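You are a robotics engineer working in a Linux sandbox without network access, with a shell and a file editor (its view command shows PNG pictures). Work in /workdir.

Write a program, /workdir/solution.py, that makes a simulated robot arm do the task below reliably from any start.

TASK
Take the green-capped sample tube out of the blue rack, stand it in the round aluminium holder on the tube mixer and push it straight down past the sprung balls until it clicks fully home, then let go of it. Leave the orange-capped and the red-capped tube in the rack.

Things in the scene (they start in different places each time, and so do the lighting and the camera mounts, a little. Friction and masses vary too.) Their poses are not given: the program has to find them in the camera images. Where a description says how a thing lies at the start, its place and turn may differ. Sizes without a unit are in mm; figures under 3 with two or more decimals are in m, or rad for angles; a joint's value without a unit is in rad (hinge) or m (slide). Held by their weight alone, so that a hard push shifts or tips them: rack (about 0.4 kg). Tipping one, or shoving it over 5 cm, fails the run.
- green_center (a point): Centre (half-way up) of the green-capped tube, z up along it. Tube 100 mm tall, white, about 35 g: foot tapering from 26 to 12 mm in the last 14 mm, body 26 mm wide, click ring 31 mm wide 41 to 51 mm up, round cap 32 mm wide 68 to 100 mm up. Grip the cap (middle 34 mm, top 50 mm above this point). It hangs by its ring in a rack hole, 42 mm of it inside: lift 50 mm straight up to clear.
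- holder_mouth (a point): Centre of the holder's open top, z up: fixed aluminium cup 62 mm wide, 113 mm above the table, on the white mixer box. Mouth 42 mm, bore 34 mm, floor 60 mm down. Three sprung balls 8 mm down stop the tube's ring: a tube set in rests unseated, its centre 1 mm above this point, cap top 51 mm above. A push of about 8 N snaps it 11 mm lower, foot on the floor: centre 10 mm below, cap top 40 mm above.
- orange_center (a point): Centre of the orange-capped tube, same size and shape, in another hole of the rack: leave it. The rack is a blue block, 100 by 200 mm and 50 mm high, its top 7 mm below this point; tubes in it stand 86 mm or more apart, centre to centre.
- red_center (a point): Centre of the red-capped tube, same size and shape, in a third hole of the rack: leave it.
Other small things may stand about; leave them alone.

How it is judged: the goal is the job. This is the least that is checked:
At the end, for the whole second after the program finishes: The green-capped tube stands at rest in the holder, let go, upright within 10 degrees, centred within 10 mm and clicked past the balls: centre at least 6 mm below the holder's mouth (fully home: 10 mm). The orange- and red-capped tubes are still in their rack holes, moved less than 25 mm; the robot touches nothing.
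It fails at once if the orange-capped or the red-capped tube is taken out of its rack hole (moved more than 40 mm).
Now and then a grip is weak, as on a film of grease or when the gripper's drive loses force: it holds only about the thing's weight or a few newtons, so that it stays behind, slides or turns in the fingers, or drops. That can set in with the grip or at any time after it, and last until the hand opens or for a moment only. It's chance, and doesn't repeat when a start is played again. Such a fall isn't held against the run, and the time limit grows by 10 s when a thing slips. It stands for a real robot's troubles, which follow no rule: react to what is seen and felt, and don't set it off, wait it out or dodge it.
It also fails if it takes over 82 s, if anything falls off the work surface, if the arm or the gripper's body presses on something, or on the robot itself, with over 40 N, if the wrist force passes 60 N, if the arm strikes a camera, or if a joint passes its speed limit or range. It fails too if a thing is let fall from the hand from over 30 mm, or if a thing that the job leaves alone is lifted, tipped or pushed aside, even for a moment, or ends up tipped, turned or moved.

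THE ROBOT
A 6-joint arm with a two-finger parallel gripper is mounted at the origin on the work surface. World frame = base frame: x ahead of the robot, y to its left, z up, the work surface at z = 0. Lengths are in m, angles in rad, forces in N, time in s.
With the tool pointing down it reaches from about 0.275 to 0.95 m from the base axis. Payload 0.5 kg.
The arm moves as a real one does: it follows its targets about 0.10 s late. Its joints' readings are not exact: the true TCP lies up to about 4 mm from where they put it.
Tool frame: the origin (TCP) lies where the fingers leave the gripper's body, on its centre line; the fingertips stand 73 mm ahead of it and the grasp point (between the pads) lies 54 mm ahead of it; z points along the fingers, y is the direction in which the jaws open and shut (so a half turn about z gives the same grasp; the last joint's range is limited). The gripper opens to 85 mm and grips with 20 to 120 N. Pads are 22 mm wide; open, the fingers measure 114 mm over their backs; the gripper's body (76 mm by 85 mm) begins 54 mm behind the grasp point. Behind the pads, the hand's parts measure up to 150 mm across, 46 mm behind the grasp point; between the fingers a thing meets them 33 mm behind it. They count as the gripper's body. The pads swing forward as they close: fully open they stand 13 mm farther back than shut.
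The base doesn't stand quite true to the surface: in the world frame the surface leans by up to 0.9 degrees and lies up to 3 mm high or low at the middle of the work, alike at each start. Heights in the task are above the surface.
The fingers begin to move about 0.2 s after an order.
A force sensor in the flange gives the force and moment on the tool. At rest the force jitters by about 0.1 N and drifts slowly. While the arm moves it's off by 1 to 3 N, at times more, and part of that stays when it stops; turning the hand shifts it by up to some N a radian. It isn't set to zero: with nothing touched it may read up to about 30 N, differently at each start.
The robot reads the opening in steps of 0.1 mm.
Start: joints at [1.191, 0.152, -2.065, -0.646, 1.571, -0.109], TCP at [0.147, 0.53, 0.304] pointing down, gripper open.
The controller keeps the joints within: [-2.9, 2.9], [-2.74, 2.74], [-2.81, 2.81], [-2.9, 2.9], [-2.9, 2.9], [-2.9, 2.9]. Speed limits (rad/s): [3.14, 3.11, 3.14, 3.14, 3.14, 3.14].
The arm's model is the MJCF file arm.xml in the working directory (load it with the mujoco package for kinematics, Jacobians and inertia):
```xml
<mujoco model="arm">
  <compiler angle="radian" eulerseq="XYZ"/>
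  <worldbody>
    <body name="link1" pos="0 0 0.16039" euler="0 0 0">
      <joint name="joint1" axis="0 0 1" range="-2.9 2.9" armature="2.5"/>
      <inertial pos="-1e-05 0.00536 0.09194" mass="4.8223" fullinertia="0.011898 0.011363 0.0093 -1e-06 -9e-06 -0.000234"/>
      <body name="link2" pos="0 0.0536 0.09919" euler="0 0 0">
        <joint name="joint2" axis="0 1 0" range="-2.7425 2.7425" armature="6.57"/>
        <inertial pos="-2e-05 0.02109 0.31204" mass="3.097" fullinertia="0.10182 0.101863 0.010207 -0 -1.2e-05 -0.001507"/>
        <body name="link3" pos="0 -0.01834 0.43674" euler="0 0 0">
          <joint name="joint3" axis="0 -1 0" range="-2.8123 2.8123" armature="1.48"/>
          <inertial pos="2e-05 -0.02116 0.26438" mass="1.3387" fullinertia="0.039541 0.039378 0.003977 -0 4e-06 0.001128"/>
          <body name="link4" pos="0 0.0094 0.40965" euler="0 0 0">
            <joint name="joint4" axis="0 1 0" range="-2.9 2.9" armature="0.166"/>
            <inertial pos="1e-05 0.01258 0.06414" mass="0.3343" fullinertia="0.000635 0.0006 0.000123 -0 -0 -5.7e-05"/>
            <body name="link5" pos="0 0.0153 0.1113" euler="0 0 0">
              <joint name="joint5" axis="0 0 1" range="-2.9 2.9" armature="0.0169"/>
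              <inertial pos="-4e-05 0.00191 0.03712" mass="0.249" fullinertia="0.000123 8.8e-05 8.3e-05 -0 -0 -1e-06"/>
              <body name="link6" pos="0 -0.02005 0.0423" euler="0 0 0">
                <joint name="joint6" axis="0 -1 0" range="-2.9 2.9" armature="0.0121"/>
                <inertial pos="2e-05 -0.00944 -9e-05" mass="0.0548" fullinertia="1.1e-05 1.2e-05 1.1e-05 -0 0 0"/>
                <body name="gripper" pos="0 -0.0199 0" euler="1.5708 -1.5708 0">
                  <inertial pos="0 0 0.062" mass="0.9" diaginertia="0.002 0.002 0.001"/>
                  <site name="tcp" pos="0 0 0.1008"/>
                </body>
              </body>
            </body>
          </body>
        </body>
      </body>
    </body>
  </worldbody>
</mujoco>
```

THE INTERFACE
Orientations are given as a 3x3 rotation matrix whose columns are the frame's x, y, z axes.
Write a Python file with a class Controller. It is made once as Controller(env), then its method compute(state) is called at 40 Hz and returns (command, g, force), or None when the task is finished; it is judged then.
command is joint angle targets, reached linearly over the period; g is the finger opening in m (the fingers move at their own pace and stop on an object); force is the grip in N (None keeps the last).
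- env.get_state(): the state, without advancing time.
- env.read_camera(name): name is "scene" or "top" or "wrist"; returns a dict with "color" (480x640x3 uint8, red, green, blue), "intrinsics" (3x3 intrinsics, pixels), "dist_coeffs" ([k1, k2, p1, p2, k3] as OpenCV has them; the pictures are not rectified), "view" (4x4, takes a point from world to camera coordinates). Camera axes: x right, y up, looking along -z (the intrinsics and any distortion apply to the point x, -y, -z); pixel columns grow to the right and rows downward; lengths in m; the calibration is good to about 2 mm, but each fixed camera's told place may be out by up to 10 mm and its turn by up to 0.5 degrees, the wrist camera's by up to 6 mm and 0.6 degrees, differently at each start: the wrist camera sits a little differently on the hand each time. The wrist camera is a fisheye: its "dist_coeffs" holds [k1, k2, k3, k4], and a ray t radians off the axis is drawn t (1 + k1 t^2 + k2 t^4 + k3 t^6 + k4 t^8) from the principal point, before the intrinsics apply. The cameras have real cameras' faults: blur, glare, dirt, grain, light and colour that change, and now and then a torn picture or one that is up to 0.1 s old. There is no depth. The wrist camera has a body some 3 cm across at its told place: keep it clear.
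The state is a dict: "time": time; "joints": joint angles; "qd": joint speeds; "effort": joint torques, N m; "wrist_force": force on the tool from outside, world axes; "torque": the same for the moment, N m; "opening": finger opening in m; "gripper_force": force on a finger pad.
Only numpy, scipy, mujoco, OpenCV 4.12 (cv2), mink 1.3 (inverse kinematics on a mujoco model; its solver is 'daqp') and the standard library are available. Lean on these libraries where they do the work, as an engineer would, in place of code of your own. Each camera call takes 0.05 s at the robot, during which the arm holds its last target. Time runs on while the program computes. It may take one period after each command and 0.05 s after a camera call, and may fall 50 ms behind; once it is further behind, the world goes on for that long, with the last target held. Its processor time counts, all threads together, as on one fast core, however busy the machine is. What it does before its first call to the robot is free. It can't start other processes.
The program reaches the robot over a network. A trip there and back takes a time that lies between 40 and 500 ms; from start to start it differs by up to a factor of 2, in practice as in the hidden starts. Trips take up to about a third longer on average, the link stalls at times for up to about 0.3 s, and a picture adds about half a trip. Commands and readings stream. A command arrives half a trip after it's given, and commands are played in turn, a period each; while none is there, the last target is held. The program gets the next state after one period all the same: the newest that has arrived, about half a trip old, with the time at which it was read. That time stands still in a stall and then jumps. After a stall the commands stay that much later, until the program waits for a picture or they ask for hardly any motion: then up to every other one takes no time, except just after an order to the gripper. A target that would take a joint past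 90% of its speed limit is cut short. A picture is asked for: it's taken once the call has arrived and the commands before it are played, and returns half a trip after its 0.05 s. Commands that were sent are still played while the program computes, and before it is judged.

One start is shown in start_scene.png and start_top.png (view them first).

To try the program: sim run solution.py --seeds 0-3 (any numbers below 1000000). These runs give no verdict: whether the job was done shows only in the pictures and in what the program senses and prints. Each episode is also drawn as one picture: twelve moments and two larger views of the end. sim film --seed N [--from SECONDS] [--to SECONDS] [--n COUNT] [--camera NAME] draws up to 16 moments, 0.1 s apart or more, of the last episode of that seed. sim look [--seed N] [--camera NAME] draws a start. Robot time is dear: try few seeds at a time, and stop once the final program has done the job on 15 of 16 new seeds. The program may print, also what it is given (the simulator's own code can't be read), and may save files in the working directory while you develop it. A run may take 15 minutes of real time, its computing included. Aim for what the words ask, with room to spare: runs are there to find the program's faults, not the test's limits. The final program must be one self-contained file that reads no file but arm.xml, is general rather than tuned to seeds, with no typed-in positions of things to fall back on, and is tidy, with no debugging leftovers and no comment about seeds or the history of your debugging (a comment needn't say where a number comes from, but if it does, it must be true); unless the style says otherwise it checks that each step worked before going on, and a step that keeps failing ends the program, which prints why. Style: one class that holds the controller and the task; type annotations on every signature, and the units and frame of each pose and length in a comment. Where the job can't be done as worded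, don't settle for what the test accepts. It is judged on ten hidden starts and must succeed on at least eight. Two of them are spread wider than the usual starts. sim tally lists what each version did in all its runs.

View /workdir/start_scene.png

View /workdir/start_top.png

```bash
cd /workdir; ls -la; sim --help; sim run --help; sim look --help; sim film --help; nproc; python -V
```

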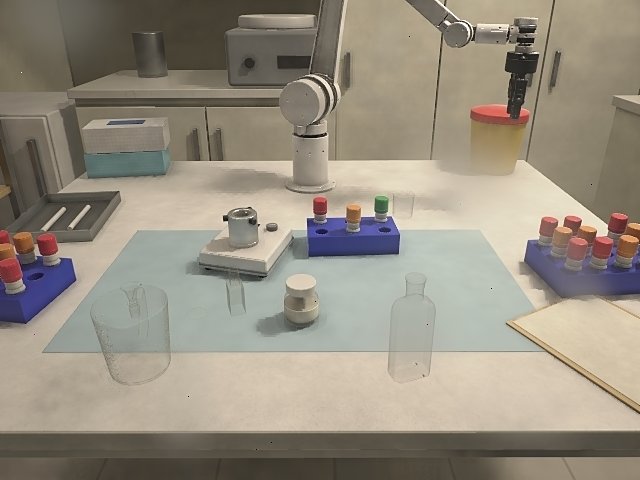

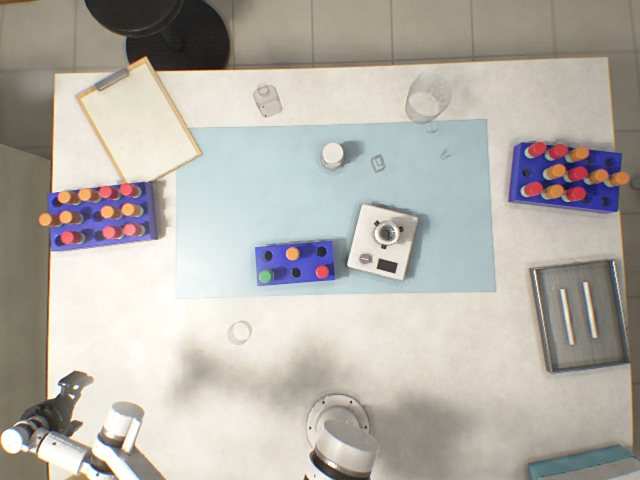

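```text
total 700
drwxr-xr-x  3 agent agent   4096 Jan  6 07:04 .
drwxr-xr-x 23 root  root    4096 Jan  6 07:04 ..
-rw-r--r--  1 agent agent   2071 Jan  1  1970 arm.xml
drwxr-xr-x  2 agent agent   4096 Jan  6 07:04 pics
-rw-r--r--  1 agent agent 313047 Jan  1  1970 start_scene.png
-rw-r--r--  1 agent agent 382426 Jan  1  1970 start_top.png
usage: sim [-h] {run,look,film,tally} ...

positional arguments:
  {run,look,film,tally}

options:
  -h, --help            show this help message and exit
usage: sim run [-h] [--seeds SEEDS] [--film] program

positional arguments:
  program

options:
  -h, --help     show this help message and exit
  --seeds SEEDS
  --film
usage: sim look [-h] [--seed SEED] [--camera CAMERA]

options:
  -h, --help       show this help message and exit
  --seed SEED
  --camera CAMERA
usage: sim film [-h] [--seed SEED] [--from START] [--to STOP] [--n N]
                [--camera CAMERA]

options:
  -h, --help       show this help message and exit
  --seed SEED
  --from START
  --to STOP
  --n N
  --camera CAMERA
4
Python 3.13.15
```

```bash
cd /workdir; for s in 1 2 3 4 5 6; do sim look --seed $s --camera top; done; sim look --seed 1 --camera wrist; sim look --seed 1; ls pics; sim tally
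```

```text
picture: /workdir/pics/look_1.png
picture: /workdir/pics/look_2.png
picture: /workdir/pics/look_3.png
picture: /workdir/pics/look_4.png
picture: /workdir/pics/look_5.png
picture: /workdir/pics/look_6.png
picture: /workdir/pics/look_7.png
picture: /workdir/pics/look_8.png
look_1.png
look_2.png
look_3.png
look_4.png
look_5.png
look_6.png
look_7.png
look_8.png
no runs yet
```

```bash
cd /workdir; python -c "
import cv2,numpy as np
ims=[cv2.imread(f'pics/look_{i}.png') for i in range(1,9)]
print([i.shape for i in ims])
cv2.imwrite('m.png',np.vstack([np.hstack(ims[0:3]),np.hstack(ims[3:6])]))
cv2.imwrite('m2.png',np.hstack(ims[6:8]))
"
```

View /workdir/m.png

View /workdir/m2.png

```text
[(480, 640, 3), (480, 640, 3), (480, 640, 3), (480, 640, 3), (480, 640, 3), (480, 640, 3), (480, 640, 3), (480, 640, 3)]
```

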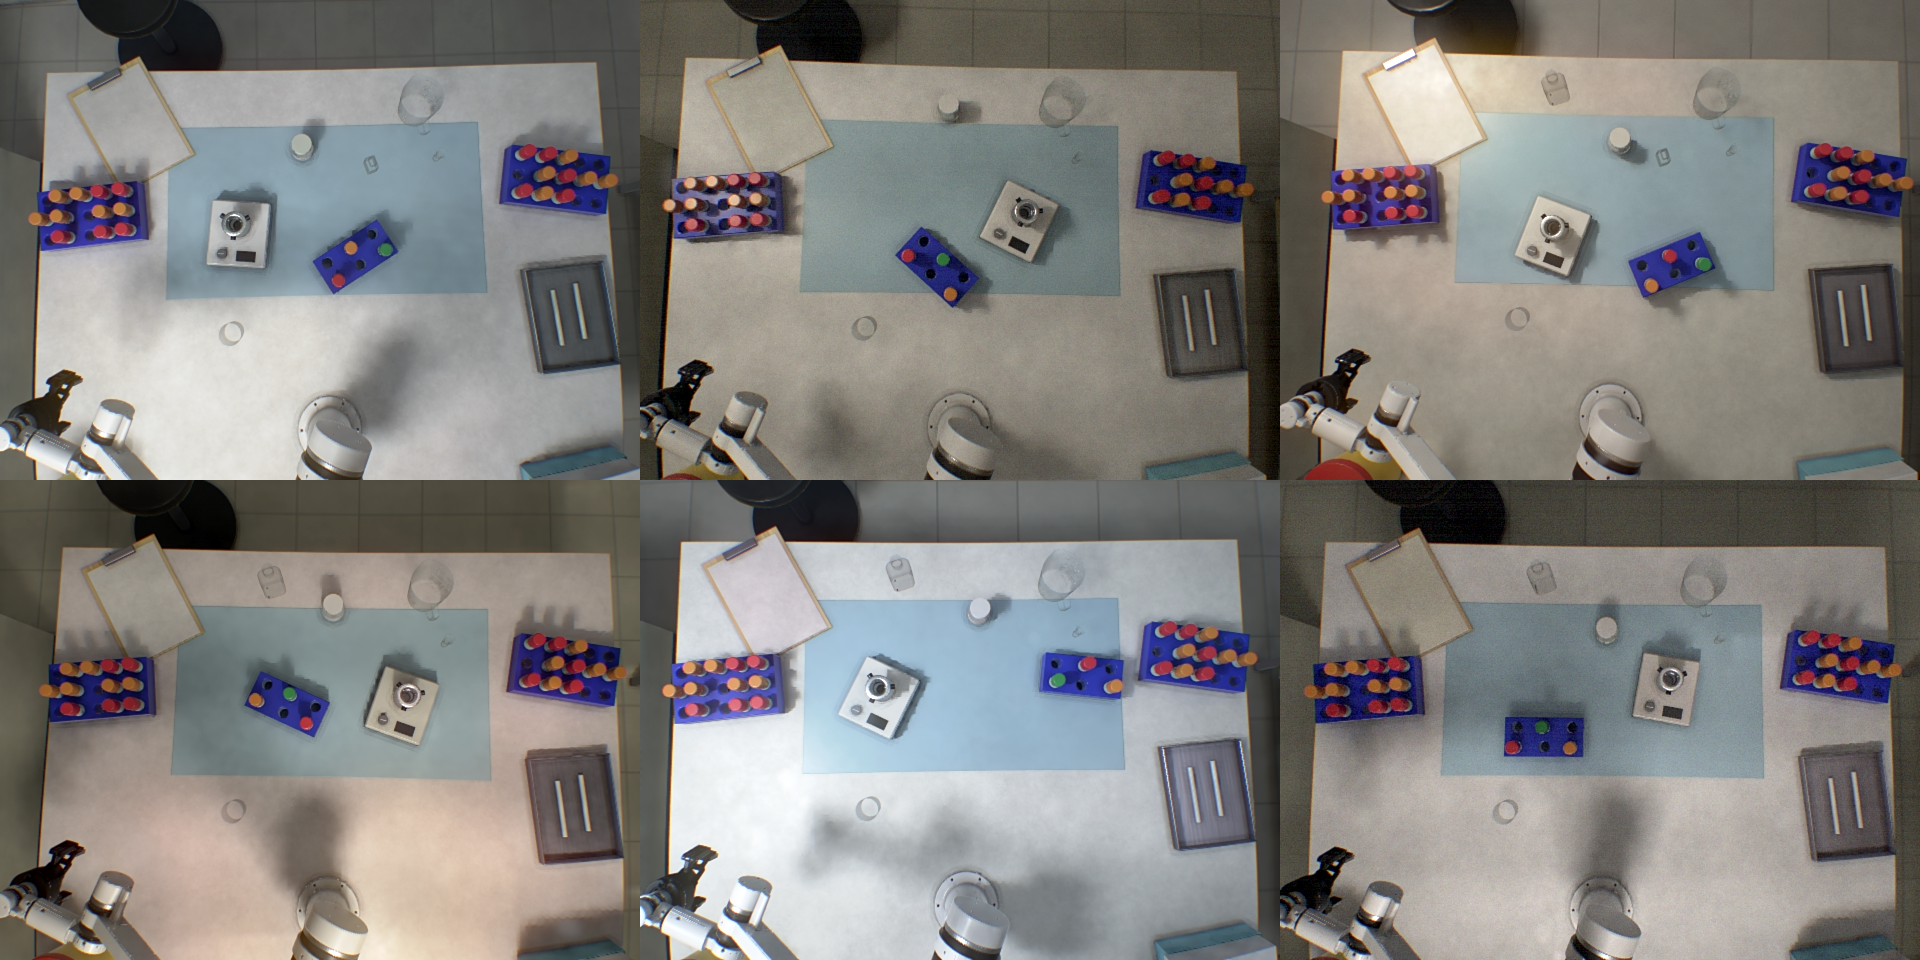

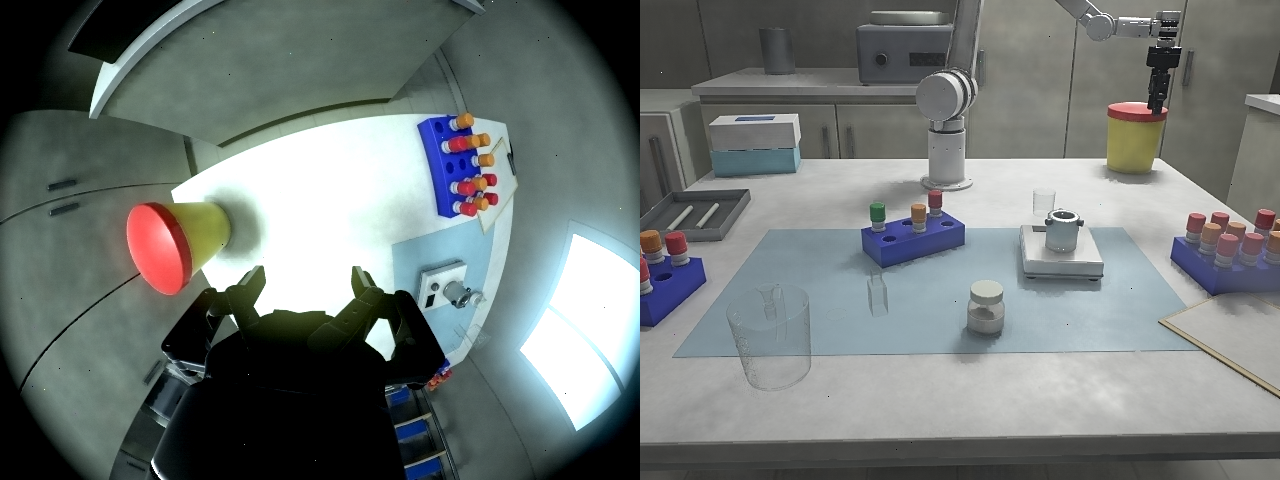

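```bash
cd /workdir; mkdir -p d; cat > probe0.py <<'E'
import numpy as np, pickle, mujoco, time
np.set_printoptions(precision=4,suppress=True)
class Controller:
    def __init__(s,env):
        s.env=env; s.n=0
        m=mujoco.MjModel.from_xml_path('arm.xml'); d=mujoco.MjData(m)
        st=env.get_state(); print(st)
        d.qpos[:]=st['joints']; mujoco.mj_forward(m,d)
        T=np.eye(4); T[:3,:3]=d.site_xmat[0].reshape(3,3); T[:3,3]=d.site_xpos[0]; print(T)
        out={}
        for c in ['top','scene','wrist']:
            r=env.read_camera(c); out[c]=r
            print(c,env.get_state()['time'],r.keys(),r['intrinsics'],r['dist_coeffs'],np.linalg.inv(r['view']),sep='\n')
        print(np.linalg.inv(T)@np.linalg.inv(r['view']))
        pickle.dump(out,open(f'd/p0_{time.time():.0f}.pkl','wb'))
    def compute(s,st):
        s.n+=1; print(st['time'],end=' ')
        if s.n>10: return None
        return st['joints'],0.085,None
E
sim run probe0.py --seeds 1-2; ls d
```

```text
seed 1: ran (3.08 s)
  peaks (forces smoothed over 0.04 s; joint_speed as a share of its limit): {'wrist_N': 0.08, 'joint_speed': 0.0}
  printed:
    {'time': 0.0, 'joints': array([ 1.1908,  0.1522, -2.0659, -0.6454,  1.5708, -0.1092]), 'qd': array([-0.0001,  0.0001, -0.0002, -0.0005,  0.0006,  0.0007]), 'effort': array([ -0.0406, -16.5555,  12.5164,  -2.0513,   0.019 ,   0.0277]), 'wrist_force': array([ 0.7661, -5.4232, -2.3901]), 'torque': array([-0.0571,  0.0203, -0.0558]), 'gripper_force': 0.0, 'opening': 0.085405}
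    [[ 0.2675  0.9636 -0.0007  0.147 ]
     [ 0.9636 -0.2675 -0.0017  0.5296]
     [-0.0018 -0.0002 -1.      0.3032]
     [ 0.      0.      0.      1.    ]]
    top
    0.3333
    dict_keys(['color', 'intrinsics', 'dist_coeffs', 'view'])
    [[474.3   0.  326.2]
     [  0.  474.3 212.1]
     [  0.    0.    1. ]]
    [ 0.16 -0.22  0.    0.    0.  ]
    [[-0.02    0.9951 -0.0972  0.4184]
     [-0.9997 -0.0212 -0.0117 -0.0039]
     [-0.0137  0.097   0.9952  1.2743]
     [ 0.      0.      0.      1.    ]]
    scene
    0.7833
    dict_keys(['color', 'intrinsics', 'dist_coeffs', 'view'])
    [[493.37   0.   316.42]
     [  0.   493.37 217.2 ]
     [  0.     0.     1.  ]]
    [0. 0. 0. 0. 0.]
    [[ 0.0269 -0.3945  0.9185  1.403 ]
     [ 0.9995 -0.0067 -0.0321 -0.0177]
     [ 0.0188  0.9189  0.3941  0.4786]
     [ 0.      0.      0.      1.    ]]
    wrist
    1.25
    dict_keys(['color', 'intrinsics', 'dist_coeffs', 'view'])
    [[152.5    0.   320.5 ]
     [  0.   152.2  237.15]
     [  0.     0.     1.  ]]
    [ 0.1013 -0.0175  0.      0.    ]
    [[ 0.9635  0.2564  0.0768  0.1747]
     [-0.2677  0.9223  0.2789  0.5991]
     [ 0.0007 -0.2893  0.9572  0.3747]
     [ 0.      0.      0.      1.    ]]
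    [[-0.0002  0.9578  0.2875  0.0742]
     [ 1.      0.0004 -0.0009  0.0081]
     [-0.001   0.2875 -0.9578 -0.0716]
     [ 0.      0.      0.      1.    ]]
    1.25 1.275 1.3 1.325 1.35 1.375 1.4 1.425 1.45 1.475 1.5 
seed 2: ran (2.6 s)
  peaks (forces smoothed over 0.04 s; joint_speed as a share of its limit): {'wrist_N': 0.08, 'joint_speed': 0.0}
  printed:
    {'time': 0.0, 'joints': array([ 1.1909,  0.1522, -2.0658, -0.6453,  1.5708, -0.1092]), 'qd': array([-0.0002, -0.0003,  0.0007, -0.0002,  0.0003, -0.0003]), 'effort': array([ -0.047 , -16.5817,  12.5006,  -2.0563,  -0.0111,  -0.0213]), 'wrist_force': array([-0.2252, -1.944 , -7.9805]), 'torque': array([ 0.0576,  0.1136, -0.0285]), 'gripper_force': 0.0, 'opening': 0.085405}
    [[ 0.2675  0.9636 -0.0007  0.1469]
     [ 0.9636 -0.2675 -0.0017  0.5296]
     [-0.0018 -0.0002 -1.      0.3032]
     [ 0.      0.      0.      1.    ]]
    top
    0.2167
    dict_keys(['color', 'intrinsics', 'dist_coeffs', 'view'])
    [[474.3   0.  326.2]
     [  0.  474.3 212.1]
     [  0.    0.    1. ]]
    [ 0.16 -0.22  0.    0.    0.  ]
    [[ 0.014   0.9954 -0.0943  0.4334]
     [-0.9998  0.0155  0.0153  0.0111]
     [ 0.0167  0.0941  0.9954  1.2841]
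     [ 0.      0.      0.      1.    ]]
    scene
    0.5417
    dict_keys(['color', 'intrinsics', 'dist_coeffs', 'view'])
    [[493.37   0.   316.42]
     [  0.   493.37 217.2 ]
     [  0.     0.     1.  ]]
    [0. 0. 0. 0. 0.]
    [[-0.0174 -0.4137  0.9102  1.4166]
     [ 0.9998  0.0019  0.02    0.0117]
     [-0.01    0.9104  0.4136  0.5028]
     [ 0.      0.      0.      1.    ]]
    wrist
    0.8667
    dict_keys(['color', 'intrinsics', 'dist_coeffs', 'view'])
    [[152.5    0.   320.5 ]
     [  0.   152.2  237.15]
     [  0.     0.     1.  ]]
    [ 0.1013 -0.0175  0.      0.    ]
    [[ 0.9635  0.2564  0.0768  0.1747]
     [-0.2677  0.9223  0.2789  0.5991]
     [ 0.0007 -0.2893  0.9572  0.3747]
     [ 0.      0.      0.      1.    ]]
    [[-0.0002  0.9578  0.2875  0.0742]
     [ 1.      0.0004 -0.0008  0.0082]
     [-0.0009  0.2875 -0.9578 -0.0716]
     [ 0.      0.      0.      1.    ]]
    0.8667 0.8917 0.9083 0.9333 0.9583 0.9917 1.0167 1.0417 1.0667 1.0917 1.1083 
seed 1 drawn, picture: /workdir/pics/film_2_1.png
seed 2 drawn, picture: /workdir/pics/film_2_2.png
2 run
p0_1799219176.pkl
p0_1799219178.pkl
```

```bash
cd /workdir; for s in $(seq 10 33); do f=$(sim look --seed $s --camera top | awk '{print $2}'); cp $f d/top_$s.png; done; python -c "
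import cv2,numpy as np
ims=[cv2.imread(f'd/top_{i}.png')[90:330,120:560] for i in range(10,34)]
cv2.imwrite('m.png',np.vstack([np.hstack(ims[i:i+4]) for i in range(0,24,4)]))
"; sim tally
```

View /workdir/m.png

```text
version 1, probe0.py: 2 runs, on seeds 1-2; peak wrist force 0 N, highest fall 0 mm, largest shift of a thing to be left alone 0 mm
The program as it stands hasn't run.
```

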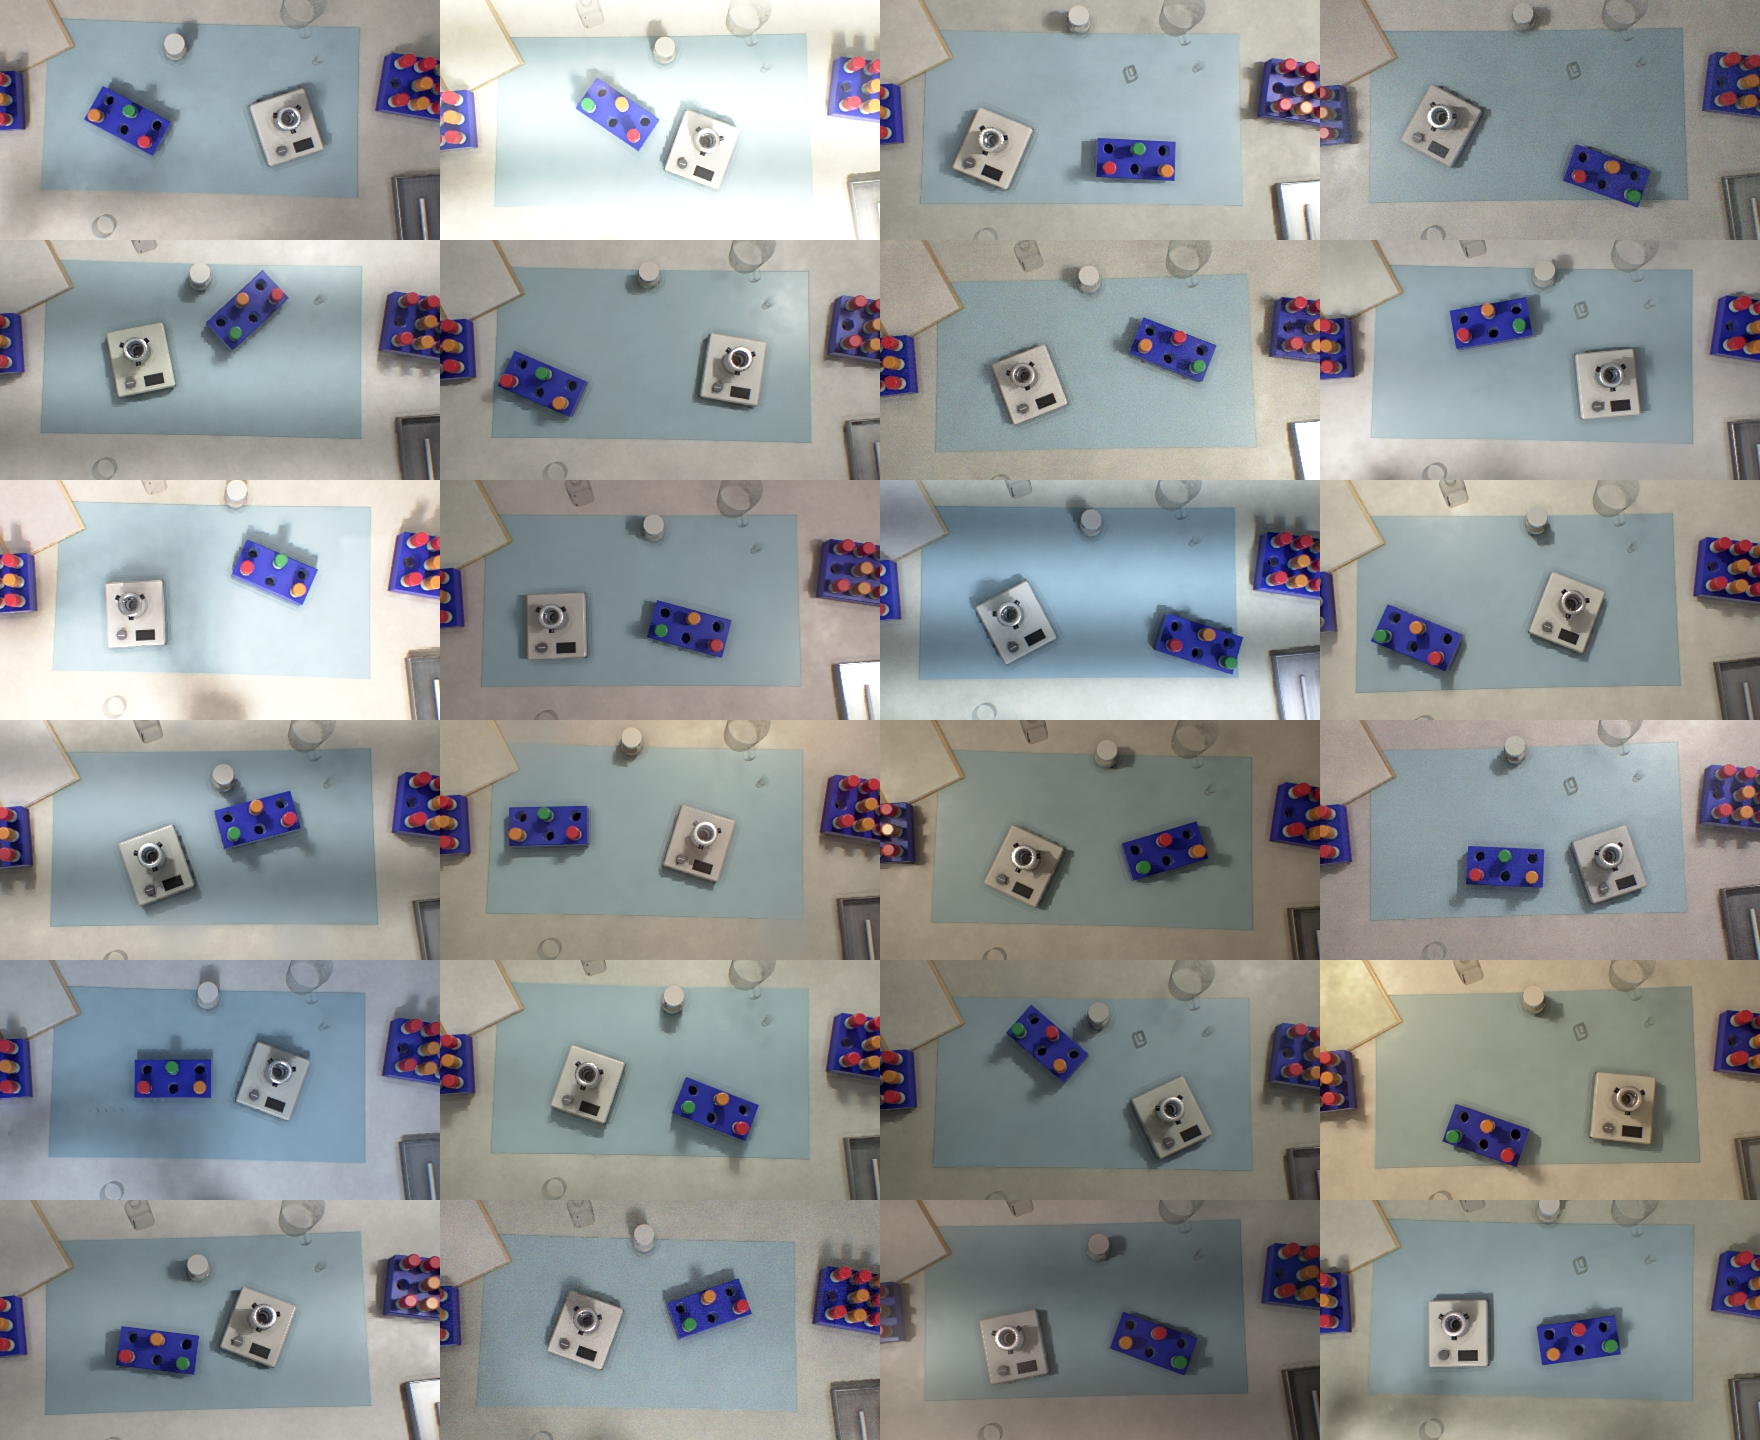

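```bash
cd /workdir; cat > dev_top.py <<'E'
import cv2,numpy as np,pickle,glob,time
cam=pickle.load(open(sorted(glob.glob('d/p0*'))[0],'rb'))['top']
def project(cam,P):
    c=(P@cam['view'][:3,:3].T+cam['view'][:3,3])*[1,-1,-1]
    return cv2.projectPoints(c.reshape(-1,1,3),np.zeros(3),np.zeros(3),cam['intrinsics'],np.array(cam['dist_coeffs']))[0].reshape(P.shape[:-1]+(2,))
res=0.0025
xs=np.arange(0.15,0.95,res); ys=np.arange(-0.55,0.55,res)
X,Y=np.meshgrid(xs,ys,indexing='ij')
uv=project(cam,np.stack([X,Y,X*0+0.113],-1)).astype(np.float32)
def ring_t(ang):
    n=23; g=(np.arange(-n*4,n*4+1))*res/4
    x,y=np.meshgrid(g,g,indexing='ij'); r=np.hypot(x,y)
    t=np.zeros_like(r)
    t[r<0.017]=-0.7
    t[(r>0.020)&(r<0.031)]=0.5
    for k in range(3):
        a=ang+k*2*np.pi/3
        u=x*np.cos(a)+y*np.sin(a); v=-x*np.sin(a)+y*np.cos(a)
        t[(u>0.031)&(u<0.043)&(abs(v)<0.006)]=-1.2
    return cv2.resize(t.astype(np.float32),(2*n+1,2*n+1),interpolation=cv2.INTER_AREA)[4:-4,4:-4]
T=[ring_t(a) for a in np.radians(np.arange(0,120,10))]
out=[]
for f in [f'd/top_{i}.png' for i in range(10,34)]+[f'pics/look_{i}.png' for i in range(1,7)]:
    im=cv2.imread(f); R=cv2.remap(im,uv,None,cv2.INTER_LINEAR)
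    g=cv2.cvtColor(R,cv2.COLOR_BGR2GRAY).astype(np.float32)
    t0=time.time()
    S=np.stack([cv2.matchTemplate(g,t,cv2.TM_CCOEFF_NORMED) for t in T]); s=S.max(0)
    i,j=np.unravel_index(s.argmax(),s.shape); b=s.max(); a=S[:,i,j].argmax()
    s2=s.copy(); cv2.circle(s2,(int(j),int(i)),10,-1,-1)
    i+=19;j+=19
    print(f,round(xs[i],3),round(ys[j],3),a*10,round(b,2),round(s2.max(),2),round(time.time()-t0,3))
    out.append(cv2.resize(cv2.getRectSubPix(R,(100,100),(float(j),float(i))),None,fx=3,fy=3,interpolation=cv2.INTER_CUBIC))
cv2.imwrite('m.png',np.vstack([np.hstack(out[i:i+6]) for i in range(0,30,6)]))
E
python dev_top.py
```

View /workdir/m.png

```text
d/top_10.png 0.558 -0.21 80 0.57 0.41 0.026
d/top_11.png 0.503 -0.158 40 0.63 0.36 0.021
d/top_12.png 0.5 0.225 40 0.59 0.45 0.018
d/top_13.png 0.555 0.207 30 0.62 0.37 0.018
d/top_14.png 0.575 0.17 70 0.59 0.35 0.019
d/top_15.png 0.558 -0.238 50 0.59 0.38 0.021
d/top_16.png 0.513 0.15 80 0.5 0.38 0.02
d/top_17.png 0.518 -0.218 70 0.53 0.46 0.021
d/top_18.png 0.538 0.18 60 0.43 0.42 0.023
d/top_19.png 0.505 0.227 60 0.62 0.42 0.023
d/top_20.png 0.513 0.182 90 0.55 0.42 0.019
d/top_21.png 0.548 -0.123 40 0.54 0.38 0.02
d/top_22.png 0.51 0.132 80 0.57 0.35 0.019
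d/top_23.png 0.57 -0.153 40 0.64 0.43 0.022
d/top_24.png 0.508 0.147 40 0.62 0.38 0.02
d/top_25.png 0.518 -0.215 80 0.55 0.37 0.021
d/top_26.png 0.575 -0.188 40 0.57 0.39 0.019
d/top_27.png 0.563 0.14 40 0.5 0.44 0.02
d/top_28.png 0.483 -0.22 90 0.59 0.4 0.02
d/top_29.png 0.51 -0.26 60 0.58 0.4 0.019
d/top_30.png 0.563 -0.15 40 0.64 0.38 0.019
d/top_31.png 0.55 0.145 40 0.49 0.38 0.018
d/top_32.png 0.503 0.187 70 0.63 0.4 0.02
d/top_33.png 0.538 0.172 60 0.6 0.42 0.02
pics/look_1.png 0.513 0.22 60 0.47 0.4 0.021
pics/look_2.png 0.55 -0.155 30 0.47 0.41 0.021
pics/look_3.png 0.505 0.127 40 0.49 0.4 0.021
pics/look_4.png 0.54 -0.21 40 0.59 0.42 0.021
pics/look_5.png 0.553 0.212 40 0.52 0.37 0.021
pics/look_6.png 0.58 -0.168 50 0.61 0.41 0.022
```

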